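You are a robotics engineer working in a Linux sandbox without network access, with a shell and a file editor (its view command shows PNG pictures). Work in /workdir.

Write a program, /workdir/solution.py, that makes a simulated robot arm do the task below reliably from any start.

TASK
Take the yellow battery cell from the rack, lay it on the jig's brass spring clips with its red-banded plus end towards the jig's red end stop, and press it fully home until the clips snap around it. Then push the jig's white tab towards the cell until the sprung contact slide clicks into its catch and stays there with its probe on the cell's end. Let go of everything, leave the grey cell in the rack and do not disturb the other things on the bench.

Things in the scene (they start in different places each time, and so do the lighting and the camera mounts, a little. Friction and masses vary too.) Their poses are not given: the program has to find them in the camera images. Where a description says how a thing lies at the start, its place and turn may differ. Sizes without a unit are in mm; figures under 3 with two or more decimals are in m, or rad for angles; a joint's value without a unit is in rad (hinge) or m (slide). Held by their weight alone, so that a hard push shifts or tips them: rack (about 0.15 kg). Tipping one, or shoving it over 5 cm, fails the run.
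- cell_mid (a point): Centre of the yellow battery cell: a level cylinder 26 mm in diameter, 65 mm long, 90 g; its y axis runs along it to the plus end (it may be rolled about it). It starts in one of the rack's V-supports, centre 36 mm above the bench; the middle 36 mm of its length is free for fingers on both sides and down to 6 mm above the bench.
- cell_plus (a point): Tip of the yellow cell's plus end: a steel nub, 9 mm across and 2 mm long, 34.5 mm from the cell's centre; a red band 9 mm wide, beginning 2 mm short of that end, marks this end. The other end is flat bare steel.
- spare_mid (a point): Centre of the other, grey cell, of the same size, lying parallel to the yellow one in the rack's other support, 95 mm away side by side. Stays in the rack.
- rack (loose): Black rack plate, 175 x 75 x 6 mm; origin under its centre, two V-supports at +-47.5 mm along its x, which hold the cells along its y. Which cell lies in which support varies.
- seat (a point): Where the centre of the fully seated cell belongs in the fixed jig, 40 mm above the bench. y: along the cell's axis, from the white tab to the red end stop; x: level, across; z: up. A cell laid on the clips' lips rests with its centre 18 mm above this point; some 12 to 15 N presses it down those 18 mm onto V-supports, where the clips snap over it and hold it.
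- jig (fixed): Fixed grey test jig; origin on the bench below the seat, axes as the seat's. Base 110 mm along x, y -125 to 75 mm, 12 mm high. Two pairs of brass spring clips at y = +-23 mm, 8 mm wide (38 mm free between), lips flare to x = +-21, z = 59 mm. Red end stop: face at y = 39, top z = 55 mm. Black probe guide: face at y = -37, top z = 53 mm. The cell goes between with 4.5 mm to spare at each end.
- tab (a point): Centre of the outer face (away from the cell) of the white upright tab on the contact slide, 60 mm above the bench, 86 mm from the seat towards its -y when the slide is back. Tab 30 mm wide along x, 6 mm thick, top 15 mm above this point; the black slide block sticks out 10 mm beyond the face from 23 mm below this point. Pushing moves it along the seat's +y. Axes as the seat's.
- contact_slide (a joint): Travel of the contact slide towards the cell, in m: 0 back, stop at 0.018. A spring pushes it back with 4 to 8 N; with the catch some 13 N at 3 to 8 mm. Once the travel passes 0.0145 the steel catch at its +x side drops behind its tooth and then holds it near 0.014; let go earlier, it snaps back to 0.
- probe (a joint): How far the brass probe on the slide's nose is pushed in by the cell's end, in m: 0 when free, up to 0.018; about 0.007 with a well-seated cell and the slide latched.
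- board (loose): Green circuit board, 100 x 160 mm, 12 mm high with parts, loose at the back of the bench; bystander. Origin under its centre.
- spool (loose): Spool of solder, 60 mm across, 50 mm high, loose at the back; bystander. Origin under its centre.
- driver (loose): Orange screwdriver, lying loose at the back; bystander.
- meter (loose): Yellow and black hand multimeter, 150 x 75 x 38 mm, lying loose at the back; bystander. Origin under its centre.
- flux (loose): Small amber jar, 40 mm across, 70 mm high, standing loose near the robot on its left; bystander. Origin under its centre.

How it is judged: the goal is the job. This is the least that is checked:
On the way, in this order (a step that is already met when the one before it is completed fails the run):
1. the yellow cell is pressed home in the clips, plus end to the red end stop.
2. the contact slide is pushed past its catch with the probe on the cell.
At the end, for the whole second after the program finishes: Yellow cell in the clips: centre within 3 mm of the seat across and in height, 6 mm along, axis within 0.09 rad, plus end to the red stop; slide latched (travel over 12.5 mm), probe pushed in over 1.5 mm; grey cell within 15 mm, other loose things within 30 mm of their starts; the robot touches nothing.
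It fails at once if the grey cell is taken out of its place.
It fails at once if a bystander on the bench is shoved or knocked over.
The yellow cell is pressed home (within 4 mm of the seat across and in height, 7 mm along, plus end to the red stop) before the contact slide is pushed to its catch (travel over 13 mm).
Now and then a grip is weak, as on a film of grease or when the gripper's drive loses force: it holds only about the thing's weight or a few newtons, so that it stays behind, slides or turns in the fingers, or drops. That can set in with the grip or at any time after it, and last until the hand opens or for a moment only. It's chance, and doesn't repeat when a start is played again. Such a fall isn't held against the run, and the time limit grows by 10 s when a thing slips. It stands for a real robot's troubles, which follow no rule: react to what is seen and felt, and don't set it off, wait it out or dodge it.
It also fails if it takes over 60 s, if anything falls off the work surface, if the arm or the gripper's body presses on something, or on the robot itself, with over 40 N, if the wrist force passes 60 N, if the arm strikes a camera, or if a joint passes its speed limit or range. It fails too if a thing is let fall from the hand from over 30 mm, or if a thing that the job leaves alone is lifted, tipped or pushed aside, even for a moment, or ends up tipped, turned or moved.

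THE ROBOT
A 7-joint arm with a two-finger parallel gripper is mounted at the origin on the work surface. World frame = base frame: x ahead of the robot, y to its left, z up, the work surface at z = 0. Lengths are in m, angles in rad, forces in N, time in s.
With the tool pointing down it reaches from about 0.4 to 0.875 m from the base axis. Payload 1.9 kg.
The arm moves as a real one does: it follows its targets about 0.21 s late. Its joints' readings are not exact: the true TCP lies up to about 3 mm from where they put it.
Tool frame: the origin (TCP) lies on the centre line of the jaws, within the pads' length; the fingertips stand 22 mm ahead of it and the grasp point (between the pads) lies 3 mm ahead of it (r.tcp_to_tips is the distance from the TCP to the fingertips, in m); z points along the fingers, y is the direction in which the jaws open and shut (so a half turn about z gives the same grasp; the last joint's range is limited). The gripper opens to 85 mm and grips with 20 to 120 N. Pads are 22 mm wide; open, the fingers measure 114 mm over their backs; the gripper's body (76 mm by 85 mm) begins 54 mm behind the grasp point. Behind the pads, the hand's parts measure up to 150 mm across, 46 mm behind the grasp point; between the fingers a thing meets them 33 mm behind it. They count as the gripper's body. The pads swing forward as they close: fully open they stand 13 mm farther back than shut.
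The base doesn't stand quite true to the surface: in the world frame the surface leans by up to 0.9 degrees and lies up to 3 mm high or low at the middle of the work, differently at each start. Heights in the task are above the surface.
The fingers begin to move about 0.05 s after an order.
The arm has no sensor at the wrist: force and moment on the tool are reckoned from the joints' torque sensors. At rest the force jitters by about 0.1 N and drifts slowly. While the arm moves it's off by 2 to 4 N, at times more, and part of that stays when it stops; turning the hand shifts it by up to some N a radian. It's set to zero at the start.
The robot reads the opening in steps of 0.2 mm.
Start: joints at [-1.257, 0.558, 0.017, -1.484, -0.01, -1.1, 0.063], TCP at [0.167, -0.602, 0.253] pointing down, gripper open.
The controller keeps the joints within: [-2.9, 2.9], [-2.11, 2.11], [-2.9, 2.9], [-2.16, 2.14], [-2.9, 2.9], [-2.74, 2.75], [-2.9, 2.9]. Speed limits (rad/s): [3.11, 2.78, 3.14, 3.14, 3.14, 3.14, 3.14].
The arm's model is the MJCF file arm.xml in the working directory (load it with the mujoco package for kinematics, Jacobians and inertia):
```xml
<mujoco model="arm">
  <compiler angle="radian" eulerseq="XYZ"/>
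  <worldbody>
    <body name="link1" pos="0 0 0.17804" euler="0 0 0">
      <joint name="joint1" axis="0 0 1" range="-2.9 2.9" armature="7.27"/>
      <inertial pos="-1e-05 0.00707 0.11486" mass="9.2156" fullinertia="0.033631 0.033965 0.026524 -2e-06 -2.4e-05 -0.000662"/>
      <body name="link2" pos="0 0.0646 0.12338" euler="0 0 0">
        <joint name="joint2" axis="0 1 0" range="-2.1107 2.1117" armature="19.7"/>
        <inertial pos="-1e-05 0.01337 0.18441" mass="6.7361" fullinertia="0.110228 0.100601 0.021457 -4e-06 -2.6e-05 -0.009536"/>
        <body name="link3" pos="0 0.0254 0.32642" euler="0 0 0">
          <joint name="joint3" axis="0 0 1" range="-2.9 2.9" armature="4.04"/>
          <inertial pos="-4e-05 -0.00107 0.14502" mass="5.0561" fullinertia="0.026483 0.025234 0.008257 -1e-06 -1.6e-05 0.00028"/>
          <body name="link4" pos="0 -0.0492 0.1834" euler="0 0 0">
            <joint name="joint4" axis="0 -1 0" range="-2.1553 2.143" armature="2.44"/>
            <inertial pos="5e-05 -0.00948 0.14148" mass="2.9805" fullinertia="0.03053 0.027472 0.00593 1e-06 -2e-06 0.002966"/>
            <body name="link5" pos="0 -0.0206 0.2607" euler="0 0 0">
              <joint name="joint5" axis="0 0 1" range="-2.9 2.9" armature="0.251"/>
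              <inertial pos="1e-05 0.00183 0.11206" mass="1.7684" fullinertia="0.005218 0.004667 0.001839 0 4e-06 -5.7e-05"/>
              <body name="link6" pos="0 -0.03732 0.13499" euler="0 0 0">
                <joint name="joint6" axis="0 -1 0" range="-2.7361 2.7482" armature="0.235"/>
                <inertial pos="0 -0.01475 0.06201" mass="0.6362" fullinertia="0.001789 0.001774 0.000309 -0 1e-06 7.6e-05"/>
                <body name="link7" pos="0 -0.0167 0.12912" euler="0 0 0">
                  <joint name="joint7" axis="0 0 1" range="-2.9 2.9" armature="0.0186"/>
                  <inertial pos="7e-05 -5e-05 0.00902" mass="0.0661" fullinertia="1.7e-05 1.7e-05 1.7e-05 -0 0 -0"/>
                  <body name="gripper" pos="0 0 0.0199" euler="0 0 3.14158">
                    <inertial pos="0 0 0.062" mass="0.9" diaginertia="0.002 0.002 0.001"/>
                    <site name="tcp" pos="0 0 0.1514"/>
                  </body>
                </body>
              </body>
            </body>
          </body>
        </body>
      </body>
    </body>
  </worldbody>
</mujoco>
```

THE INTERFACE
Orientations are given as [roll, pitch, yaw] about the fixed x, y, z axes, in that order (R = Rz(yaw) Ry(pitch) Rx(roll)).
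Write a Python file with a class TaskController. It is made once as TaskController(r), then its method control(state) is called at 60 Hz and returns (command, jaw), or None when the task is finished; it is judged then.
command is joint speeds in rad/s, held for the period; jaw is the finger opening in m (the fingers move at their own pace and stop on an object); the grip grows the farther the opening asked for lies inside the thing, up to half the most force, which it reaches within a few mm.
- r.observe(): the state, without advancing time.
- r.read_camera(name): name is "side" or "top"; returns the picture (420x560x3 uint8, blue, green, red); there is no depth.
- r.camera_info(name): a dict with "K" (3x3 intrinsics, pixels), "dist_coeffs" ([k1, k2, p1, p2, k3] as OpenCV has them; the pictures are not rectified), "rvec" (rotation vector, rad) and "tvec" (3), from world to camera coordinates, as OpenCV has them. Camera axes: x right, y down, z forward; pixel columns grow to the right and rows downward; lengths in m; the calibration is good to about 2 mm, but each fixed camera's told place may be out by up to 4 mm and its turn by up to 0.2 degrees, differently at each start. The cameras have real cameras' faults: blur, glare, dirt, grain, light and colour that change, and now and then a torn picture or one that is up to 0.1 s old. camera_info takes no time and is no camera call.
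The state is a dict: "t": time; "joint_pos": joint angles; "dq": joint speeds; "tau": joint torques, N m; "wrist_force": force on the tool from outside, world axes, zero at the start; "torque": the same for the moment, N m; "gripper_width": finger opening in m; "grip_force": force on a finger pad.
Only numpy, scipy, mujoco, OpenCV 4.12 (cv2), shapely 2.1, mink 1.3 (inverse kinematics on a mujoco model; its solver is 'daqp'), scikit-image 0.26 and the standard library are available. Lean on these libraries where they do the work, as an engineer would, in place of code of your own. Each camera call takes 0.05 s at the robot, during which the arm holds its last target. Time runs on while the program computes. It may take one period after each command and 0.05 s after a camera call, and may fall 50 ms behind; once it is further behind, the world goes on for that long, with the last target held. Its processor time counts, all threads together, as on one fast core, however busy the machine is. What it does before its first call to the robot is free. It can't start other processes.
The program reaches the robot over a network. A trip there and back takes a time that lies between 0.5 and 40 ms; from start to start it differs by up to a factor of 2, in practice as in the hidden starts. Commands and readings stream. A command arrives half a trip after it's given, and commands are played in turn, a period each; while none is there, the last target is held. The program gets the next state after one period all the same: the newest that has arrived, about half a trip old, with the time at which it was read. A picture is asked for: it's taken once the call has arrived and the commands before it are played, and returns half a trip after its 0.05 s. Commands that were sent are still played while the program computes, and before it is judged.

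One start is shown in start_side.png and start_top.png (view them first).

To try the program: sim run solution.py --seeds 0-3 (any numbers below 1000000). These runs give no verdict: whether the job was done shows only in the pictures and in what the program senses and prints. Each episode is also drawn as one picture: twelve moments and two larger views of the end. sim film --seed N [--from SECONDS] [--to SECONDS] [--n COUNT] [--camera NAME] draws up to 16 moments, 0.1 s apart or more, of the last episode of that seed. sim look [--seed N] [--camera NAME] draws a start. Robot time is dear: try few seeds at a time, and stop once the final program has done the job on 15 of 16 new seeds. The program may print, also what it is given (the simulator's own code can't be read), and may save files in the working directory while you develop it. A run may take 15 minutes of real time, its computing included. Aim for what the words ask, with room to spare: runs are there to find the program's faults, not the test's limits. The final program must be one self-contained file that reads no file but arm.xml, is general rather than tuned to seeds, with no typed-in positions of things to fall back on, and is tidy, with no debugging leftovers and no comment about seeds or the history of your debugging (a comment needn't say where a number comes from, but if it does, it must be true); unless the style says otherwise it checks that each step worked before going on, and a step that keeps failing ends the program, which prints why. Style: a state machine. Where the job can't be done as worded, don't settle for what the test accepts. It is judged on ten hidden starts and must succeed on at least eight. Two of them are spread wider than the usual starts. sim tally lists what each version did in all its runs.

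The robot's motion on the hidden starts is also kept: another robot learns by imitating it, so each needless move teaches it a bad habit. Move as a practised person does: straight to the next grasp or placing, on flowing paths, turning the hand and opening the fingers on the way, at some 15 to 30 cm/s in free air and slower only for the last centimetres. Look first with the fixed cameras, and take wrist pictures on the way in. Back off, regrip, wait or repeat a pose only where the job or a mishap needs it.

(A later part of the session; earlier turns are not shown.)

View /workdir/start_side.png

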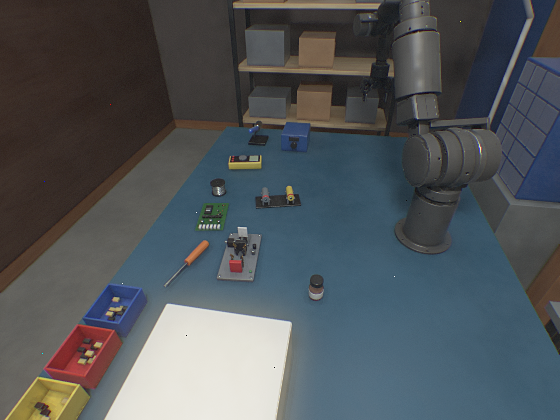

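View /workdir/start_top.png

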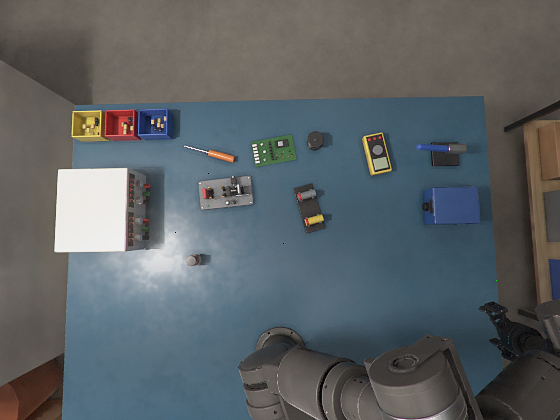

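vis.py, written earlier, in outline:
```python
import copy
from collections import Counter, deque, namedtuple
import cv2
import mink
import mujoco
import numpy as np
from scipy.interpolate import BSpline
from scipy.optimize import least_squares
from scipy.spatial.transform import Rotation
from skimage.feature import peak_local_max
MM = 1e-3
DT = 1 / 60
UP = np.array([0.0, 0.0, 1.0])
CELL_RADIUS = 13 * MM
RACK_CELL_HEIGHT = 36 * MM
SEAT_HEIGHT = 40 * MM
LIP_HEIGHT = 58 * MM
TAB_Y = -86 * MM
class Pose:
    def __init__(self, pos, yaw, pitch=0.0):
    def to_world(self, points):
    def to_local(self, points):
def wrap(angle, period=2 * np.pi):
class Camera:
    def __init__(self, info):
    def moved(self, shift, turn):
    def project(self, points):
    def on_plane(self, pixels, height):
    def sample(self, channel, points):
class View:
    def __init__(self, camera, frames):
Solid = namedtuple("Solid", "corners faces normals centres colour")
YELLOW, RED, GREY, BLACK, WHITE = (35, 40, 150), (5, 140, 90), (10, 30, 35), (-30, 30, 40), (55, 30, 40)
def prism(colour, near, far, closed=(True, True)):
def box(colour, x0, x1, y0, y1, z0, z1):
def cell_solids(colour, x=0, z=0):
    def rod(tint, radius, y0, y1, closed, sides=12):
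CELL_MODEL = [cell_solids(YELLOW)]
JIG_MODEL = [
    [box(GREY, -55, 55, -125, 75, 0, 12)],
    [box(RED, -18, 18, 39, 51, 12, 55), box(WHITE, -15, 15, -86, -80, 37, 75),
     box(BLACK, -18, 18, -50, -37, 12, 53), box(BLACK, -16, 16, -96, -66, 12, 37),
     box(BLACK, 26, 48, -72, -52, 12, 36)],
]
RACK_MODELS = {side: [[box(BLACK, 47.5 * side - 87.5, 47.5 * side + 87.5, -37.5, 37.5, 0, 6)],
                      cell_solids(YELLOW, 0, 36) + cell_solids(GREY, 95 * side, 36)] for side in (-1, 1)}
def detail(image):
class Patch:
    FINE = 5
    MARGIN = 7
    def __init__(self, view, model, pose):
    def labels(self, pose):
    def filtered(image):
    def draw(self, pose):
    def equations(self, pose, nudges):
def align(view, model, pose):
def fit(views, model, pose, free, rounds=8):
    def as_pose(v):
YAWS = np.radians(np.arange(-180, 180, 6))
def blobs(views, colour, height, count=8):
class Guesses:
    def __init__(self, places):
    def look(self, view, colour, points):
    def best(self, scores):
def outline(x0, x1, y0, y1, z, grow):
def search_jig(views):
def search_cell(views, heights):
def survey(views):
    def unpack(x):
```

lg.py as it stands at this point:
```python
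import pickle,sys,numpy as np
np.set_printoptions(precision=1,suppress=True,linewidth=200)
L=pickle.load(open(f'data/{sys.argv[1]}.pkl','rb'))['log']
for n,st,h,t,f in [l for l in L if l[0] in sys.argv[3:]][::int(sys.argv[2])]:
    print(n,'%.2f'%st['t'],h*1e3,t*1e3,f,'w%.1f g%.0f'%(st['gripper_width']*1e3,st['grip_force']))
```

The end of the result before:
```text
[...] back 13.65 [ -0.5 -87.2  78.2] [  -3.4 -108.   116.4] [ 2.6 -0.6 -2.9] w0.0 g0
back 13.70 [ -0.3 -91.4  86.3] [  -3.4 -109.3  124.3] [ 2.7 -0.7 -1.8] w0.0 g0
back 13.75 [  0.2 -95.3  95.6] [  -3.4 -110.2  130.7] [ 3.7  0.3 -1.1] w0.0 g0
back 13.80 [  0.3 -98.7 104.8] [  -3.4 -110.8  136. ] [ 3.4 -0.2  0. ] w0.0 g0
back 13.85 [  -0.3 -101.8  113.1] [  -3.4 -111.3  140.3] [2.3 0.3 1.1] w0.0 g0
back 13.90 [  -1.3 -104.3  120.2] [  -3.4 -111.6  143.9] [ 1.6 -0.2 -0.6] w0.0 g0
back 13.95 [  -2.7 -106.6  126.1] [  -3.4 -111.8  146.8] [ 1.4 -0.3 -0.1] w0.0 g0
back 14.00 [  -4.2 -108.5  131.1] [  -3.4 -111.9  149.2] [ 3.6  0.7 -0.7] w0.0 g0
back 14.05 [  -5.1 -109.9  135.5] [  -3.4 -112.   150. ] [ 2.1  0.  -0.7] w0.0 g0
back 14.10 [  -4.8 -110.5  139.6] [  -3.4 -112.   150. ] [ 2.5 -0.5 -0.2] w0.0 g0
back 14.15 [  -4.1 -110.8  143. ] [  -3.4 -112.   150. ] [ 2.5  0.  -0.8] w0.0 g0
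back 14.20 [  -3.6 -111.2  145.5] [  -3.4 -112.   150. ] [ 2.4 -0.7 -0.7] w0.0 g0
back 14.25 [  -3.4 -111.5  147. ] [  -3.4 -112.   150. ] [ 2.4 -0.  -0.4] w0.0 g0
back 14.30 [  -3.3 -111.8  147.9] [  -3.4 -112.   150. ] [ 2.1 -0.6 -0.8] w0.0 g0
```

```bash
cd /workdir; cat > crop.py <<'E'
import pickle,sys
from vis import *
rows=[]
for s in range(3):
    d=pickle.load(open(f'data/a{s}.pkl','rb'));cams=[Camera(i) for i in d['info']]
    cell,jig,cams,_=survey([View(c,f) for c,f in zip(cams,d['pics']['start'][0])])
    row=[]
    for k,c,p in(('grip',1,cell.pos),('hover',0,jig.pos+.07*UP),('hover',1,jig.pos+.07*UP),('open',1,jig.pos+.05*UP),('end',1,jig.to_world([0,-.03,.06]))):
        u,v=cams[c].project(p).astype(int);im=d['pics'][k][0][c][0]
        row.append(cv2.resize(im[v-32:v+32,u-32:u+32],None,fx=6,fy=6,interpolation=cv2.INTER_CUBIC))
    rows.append(np.hstack(row))
cv2.imwrite('pics/a.png',np.vstack(rows))
E
python crop.py; python lg.py a1 4 grip press creep hold; python lg.py a2 4 grip press creep hold;  python lg.py a1 5 push|head -30
```

View /workdir/pics/a.png

View /workdir/pics/film_20_0.png

```text
grip 3.75 [-124.6 -300.7   40.7] [-126.  -300.3   36.3] [-0.8  1.  -1. ] w55.0 g0
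grip 3.82 [-124.8 -300.7   39.2] [-126.  -300.3   36.3] [-1.1  1.8 -1.1] w53.6 g0
grip 3.88 [-124.8 -300.7   38.6] [-126.  -300.3   36.3] [-1.4  1.2 -0.2] w44.2 g0
grip 3.95 [-124.8 -300.7   38.3] [-126.  -300.3   36.3] [-1.2  1.2  0.4] w34.3 g0
grip 4.02 [-124.7 -300.9   38.1] [-126.  -300.3   36.3] [-5.2  4.9 18.5] w24.6 g46
grip 4.08 [-124.6 -300.9   38.2] [-126.  -300.3   36.3] [-2.5  3.5 13.1] w24.3 g58
grip 4.15 [-124.6 -300.9   38.2] [-126.  -300.3   36.3] [-2.5  3.  12.9] w24.3 g58
grip 4.22 [-124.6 -300.9   38.2] [-126.  -300.3   36.3] [-2.6  2.9 12.8] w24.3 g58
grip 4.28 [-124.6 -300.9   38.2] [-126.  -300.3   36.3] [-2.5  3.  12.8] w24.3 g58
press 6.77 [ 0.5 -0.9 86.5] [ 0.  0. 85.] [ 0.9  0.3 -0.4] w24.2 g59
press 6.83 [ 0.6 -0.7 86.4] [-0.1  0.  83.1] [ 1.1  0.8 -0.6] w24.2 g59
press 6.90 [ 0.7 -0.5 86.1] [-0.2  0.1 79.7] [ 1.2  0.6 -0.8] w24.2 g59
press 6.97 [ 1.1 -0.3 85.2] [-0.3  0.1 76.4] [ 1.8  0.4 -0.1] w24.2 g59
press 7.03 [ 1.7 -0.1 83.4] [-0.4  0.1 73.1] [ 1.  -0.1 -0.9] w24.2 g59
press 7.10 [ 2.3  0.1 80.9] [-0.4  0.1 69.7] [-0.1  0.2 -0.4] w24.2 g59
press 7.17 [ 3.   0.4 78. ] [-0.4  0.1 66.4] [ 0.2  0.8 -1.3] w24.2 g59
press 7.23 [ 3.6  0.6 75. ] [-0.4  0.1 63.1] [ 0.6  0.3 -0.5] w24.2 g59
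press 7.30 [ 4.3  0.8 72. ] [-0.4  0.1 59.7] [ 0.   0.6 -0.9] w24.2 g59
press 7.37 [ 4.6  1.  68.8] [-0.4  0.1 56.4] [ 1.1 -0.1  0.5] w24.2 g59
press 7.43 [ 3.3  0.9 65. ] [-0.4  0.1 53.1] [-0.   1.  -1.4] w24.2 g59
press 7.50 [ 2.1  0.8 61.2] [-0.4  0.1 49.9] [-1.   1.4  2.5] w24.2 g59
press 7.57 [ 0.8  0.7 57.8] [-0.4  0.1 47.5] [-2.6  0.8  9.8] w24.2 g60
press 7.63 [ 0.9  0.8 54.8] [-0.4  0.1 45.6] [-2.5 -0.2 10.7] w24.2 g60
press 7.70 [ 0.8  0.9 52. ] [-0.4  0.1 44.2] [-2.6  0.4  6.7] w24.2 g60
press 7.77 [ 0.7  1.  49.4] [-0.4  0.1 43.1] [-1.7  0.2  2.8] w24.2 g59
press 7.83 [ 0.5  1.  47. ] [-0.4  0.1 42.3] [-1.4  0.3 -2.1] w24.2 g59
creep 7.90 [ 0.4  1.  45.2] [-0.4  0.1 41.8] [-0.2  0.1 -4.4] w24.2 g59
creep 7.97 [ 0.4  1.  43.9] [-0.4  0.1 41.4] [ 0.5 -1.  -4.2] w24.2 g59
creep 8.03 [ 0.4  1.1 43.2] [-0.4  0.1 41. ] [ 0.3 -0.3 -2.7] w24.2 g59
creep 8.10 [ 0.4  1.1 42.7] [-0.4  0.1 40.6] [ 0.   0.  -2.4] w24.2 g59
creep 8.17 [ 0.4  1.1 42.4] [-0.4  0.1 40.2] [ 0.3  0.3 -1.7] w24.2 g59
creep 8.23 [ 0.4  1.1 42. ] [-0.4  0.1 39.8] [-0.7  0.8  0.6] w24.2 g59
creep 8.30 [ 0.3  1.1 41.7] [-0.4  0.1 39.4] [-2.7  0.2  7.6] w24.2 g60
creep 8.37 [ 0.3  1.1 41.6] [-0.4  0.1 39. ] [-4.2 -0.  15.7] w24.2 g61
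creep 8.43 [ 0.4  1.1 41.6] [-0.4  0.1 38.6] [-5.3  0.  19.7] w24.2 g61
hold 8.50 [ 0.4  1.1 41.5] [-0.4  0.1 38.3] [-6.5  0.1 25.5] w24.2 g62
hold 8.57 [ 0.4  1.2 41.4] [-0.4  0.1 38.3] [-7.9  0.  31.5] w24.2 g63
hold 8.63 [ 0.4  1.1 41.4] [-0.4  0.1 38.3] [-8.7  0.1 34.7] w24.2 g63
hold 8.70 [ 0.4  1.2 41.4] [-0.4  0.1 38.3] [-9.2 -0.  36.1] w24.2 g63
hold 8.77 [ 0.4  1.1 41.4] [-0.4  0.1 38.3] [-9.4 -0.  36.5] w24.2 g63
grip 3.78 [ 134.5 -394.3   37.6] [ 132.9 -394.3   33.1] [-0.4 -0.7  0.8] w55.0 g0
grip 3.85 [ 134.3 -394.3   36.1] [ 132.9 -394.3   33.1] [-0.3 -0.6  1.2] w53.6 g0
grip 3.92 [ 134.2 -394.3   35.5] [ 132.9 -394.3   33.1] [-0.2 -0.9  1.3] w44.2 g0
grip 3.98 [ 134.  -394.3   35.1] [ 132.9 -394.3   33.1] [-1.6 -1.   1.6] w34.3 g0
grip 4.05 [ 134.1 -394.3   35. ] [ 132.9 -394.3   33.1] [-1.5 -0.6 13. ] w24.6 g46
grip 4.12 [ 134.1 -394.3   35. ] [ 132.9 -394.3   33.1] [-0.7 -0.2 12.2] w24.3 g58
grip 4.18 [ 134.1 -394.3   35. ] [ 132.9 -394.3   33.1] [-0.6 -0.4 12.2] w24.3 g58
grip 4.25 [ 134.1 -394.3   35. ] [ 132.9 -394.3   33.1] [-0.5 -0.4 12. ] w24.3 g58
grip 4.32 [ 134.1 -394.3   35. ] [ 132.9 -394.3   33.1] [-0.5 -0.4 12.1] w24.3 g58
press 7.10 [ 1.5 -1.3 86.6] [ 0.  0. 85.] [-0.6 -1.8 -0.2] w24.2 g59
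press 7.17 [ 1.4 -1.1 86.4] [-0.8 -0.5 83.3] [-0.5 -1.8  0.1] w24.2 g59
press 7.23 [ 1.1 -0.3 86.1] [-2.1 -1.3 80.3] [-1.4 -2.  -0.2] w24.2 g59
press 7.30 [ 1.3  0.7 85.6] [-3.2 -1.9 77.3] [-0.9 -1.8 -0.2] w24.2 g59
press 7.37 [ 2.   1.7 84.6] [-4.2 -2.5 74.1] [-0.8 -0.2 -0.6] w24.2 g59
press 7.43 [ 2.6  2.8 83. ] [-4.7 -2.8 70.9] [ 0.5 -0.5  0.3] w24.2 g59
press 7.50 [ 1.3  2.1 80. ] [-4.8 -2.9 67.5] [-0.6 -0.9 -0.7] w24.2 g59
press 7.57 [-0.7  0.5 76.2] [-4.8 -2.9 64.2] [-1.5 -1.1 -0.3] w24.2 g59
press 7.63 [-2.1 -0.5 72.5] [-4.8 -2.9 60.9] [-0.6 -1.2 -1. ] w24.2 g59
press 7.70 [-2.9 -1.  68.9] [-4.8 -2.9 57.5] [ 0.4 -1.4 -1.4] w24.2 g59
press 7.77 [-3.4 -1.4 65.3] [-4.8 -2.9 54.2] [-0.8 -0.9 -0.3] w24.2 g59
press 7.83 [-4.4 -1.9 61.9] [-4.8 -2.9 50.9] [-7.  -0.8  6.5] w24.2 g60
press 7.90 [-5.4 -2.4 58.5] [-4.8 -2.9 48.2] [-8.9 -2.4 10.5] w24.2 g60
press 7.97 [-5.4 -2.1 55.4] [-4.8 -2.9 46.2] [-8.  -1.6  9. ] w24.2 g60
press 8.03 [-5.5 -2.  52.3] [-4.8 -2.9 44.6] [-7.1 -0.7  3.7] w24.2 g59
press 8.10 [-5.6 -2.1 49.4] [-4.8 -2.9 43.4] [-6.  -1.1 -1.2] w24.2 g59
press 8.17 [-5.7 -2.2 46.9] [-4.8 -2.9 42.5] [-4.8 -1.4 -4.7] w24.2 g59
creep 8.23 [-5.7 -2.2 45.1] [-4.8 -2.9 42. ] [-5.5 -1.3 -3.7] w24.2 g59
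creep 8.30 [-5.7 -2.1 43.9] [-4.8 -2.9 41.6] [-8.4 -0.6  3.5] w24.2 g60
creep 8.37 [-5.9 -2.1 43.5] [-4.8 -2.9 41.2] [-12.9   0.4  14. ] w24.2 g61
creep 8.43 [-5.9 -2.2 43.4] [-4.8 -2.9 40.8] [-15.3  -0.3  18.4] w24.2 g62
hold 8.50 [-5.9 -2.2 43.3] [-4.8 -2.9 40.4] [-15.9  -0.2  25.3] w24.2 g62
hold 8.57 [-6.  -2.1 43.2] [-4.8 -2.9 40.4] [-16.4  -4.   30.8] w24.2 g63
hold 8.63 [-6.1 -2.1 43.1] [-4.8 -2.9 40.4] [-15.5  -5.3  34.8] w24.2 g63
hold 8.70 [-6.1 -2.1 43.1] [-4.8 -2.9 40.4] [-17.2  -6.3  37.6] w24.2 g64
hold 8.77 [-6.1 -2.1 43. ] [-4.8 -2.9 40.4] [-17.2  -6.3  37.8] w24.2 g64
push 10.67 [   3.7 -111.8   76.4] [  -0.4 -103.9   68. ] [1.2 0.4 0.2] w0.0 g0
push 10.75 [   2.2 -110.9   72.5] [  -0.4 -101.4   68. ] [ 0.7 -0.5  0. ] w0.0 g0
push 10.83 [   1.3 -108.3   70.8] [ -0.4 -98.9  68. ] [1.7 0.4 0.3] w0.0 g0
push 10.92 [   1.1 -104.9   70.3] [ -0.4 -96.4  68. ] [ 1.   0.4 -0.6] w0.0 g0
push 11.00 [   0.9 -101.6   69.9] [ -0.4 -93.9  68. ] [ 1.3  0.2 -0.3] w0.0 g0
push 11.08 [  0.9 -98.8  69.8] [ -0.4 -91.4  68. ] [ 0.9 -4.2  4.9] w0.0 g2
push 11.17 [  0.8 -96.4  69.7] [ -0.4 -88.9  68. ] [ 0.9 -9.5  9.2] w0.0 g5
push 11.25 [  0.8 -94.   69.6] [ -0.4 -87.5  68. ] [-0.  -7.7  6.2] w0.0 g3
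push 11.33 [  0.8 -91.6  69.4] [ -0.4 -86.8  68. ] [ 0.8 -7.6  7.8] w-0.0 g4
push 11.42 [  0.8 -89.9  69.4] [ -0.4 -86.1  68. ] [ 0.8 -8.3  9.2] w-0.0 g4
push 11.50 [  0.8 -88.8  69.4] [ -0.4 -85.5  68. ] [ 1.2 -9.1  9.1] w-0.0 g4
push 11.58 [  0.8 -88.   69.4] [ -0.4 -84.8  68. ] [ 1.4 -9.   9.3] w-0.0 g4
push 11.67 [  0.8 -87.3  69.4] [ -0.4 -84.1  68. ] [ 0.5 -9.8  9.7] w-0.0 g5
push 11.75 [  0.9 -86.6  69.3] [ -0.4 -83.5  68. ] [ 0.8 -8.7  8.6] w-0.0 g4
push 11.83 [  0.8 -85.9  69.3] [ -0.4 -82.8  68. ] [ 0.4 -9.7  8.6] w-0.0 g4
push 11.92 [  0.8 -85.2  69.3] [ -0.4 -82.1  68. ] [ 0.8 -9.8  8.9] w-0.0 g5
push 12.00 [  0.8 -84.6  69.3] [ -0.4 -81.5  68. ] [  0.8 -10.2   9.6] w-0.0 g5
push 12.08 [  0.8 -84.   69.2] [ -0.4 -80.8  68. ] [  0.6 -10.4  10.7] w-0.0 g5
push 12.17 [  0.8 -83.3  69.2] [ -0.4 -80.1  68. ] [  1.4 -10.2   9.1] w-0.0 g5
push 12.25 [  0.8 -83.   69.3] [ -0.4 -79.5  68. ] [  1.  -17.2  11.8] w-0.0 g8
push 12.33 [  0.8 -82.9  69.3] [ -0.4 -78.8  68. ] [  0.6 -20.6  13.1] w0.0 g10
push 12.42 [  0.8 -82.8  69.3] [ -0.4 -78.1  68. ] [ -0.  -24.9  14.5] w0.0 g12
push 12.50 [  0.8 -82.8  69.3] [ -0.4 -77.5  68. ] [ -0.4 -28.9  16.1] w0.0 g14
push 12.58 [  0.8 -82.7  69.3] [ -0.4 -76.8  68. ] [ -0.8 -32.8  17.4] w0.0 g16
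push 12.67 [  0.8 -82.7  69.4] [ -0.4 -76.1  68. ] [ -0.3 -31.6  16.2] w0.0 g16
push 12.75 [  0.8 -82.6  69.4] [ -0.4 -75.5  68. ] [ -0.2 -34.9  15.7] w0.0 g18
push 12.83 [  0.7 -82.6  69.5] [ -0.4 -74.8  68. ] [  0.5 -37.5  14.8] w0.0 g19
push 12.92 [  0.8 -82.5  69.5] [ -0.4 -74.1  68. ] [  0.  -38.4  13.3] w0.0 g19
push 13.00 [  0.8 -82.5  69.6] [ -0.4 -73.5  68. ] [ -0.1 -41.   12.6] w0.0 g20
push 13.08 [  0.8 -82.4  69.6] [ -0.4 -72.8  68. ] [  0.  -42.7  11.9] w0.0 g21
```

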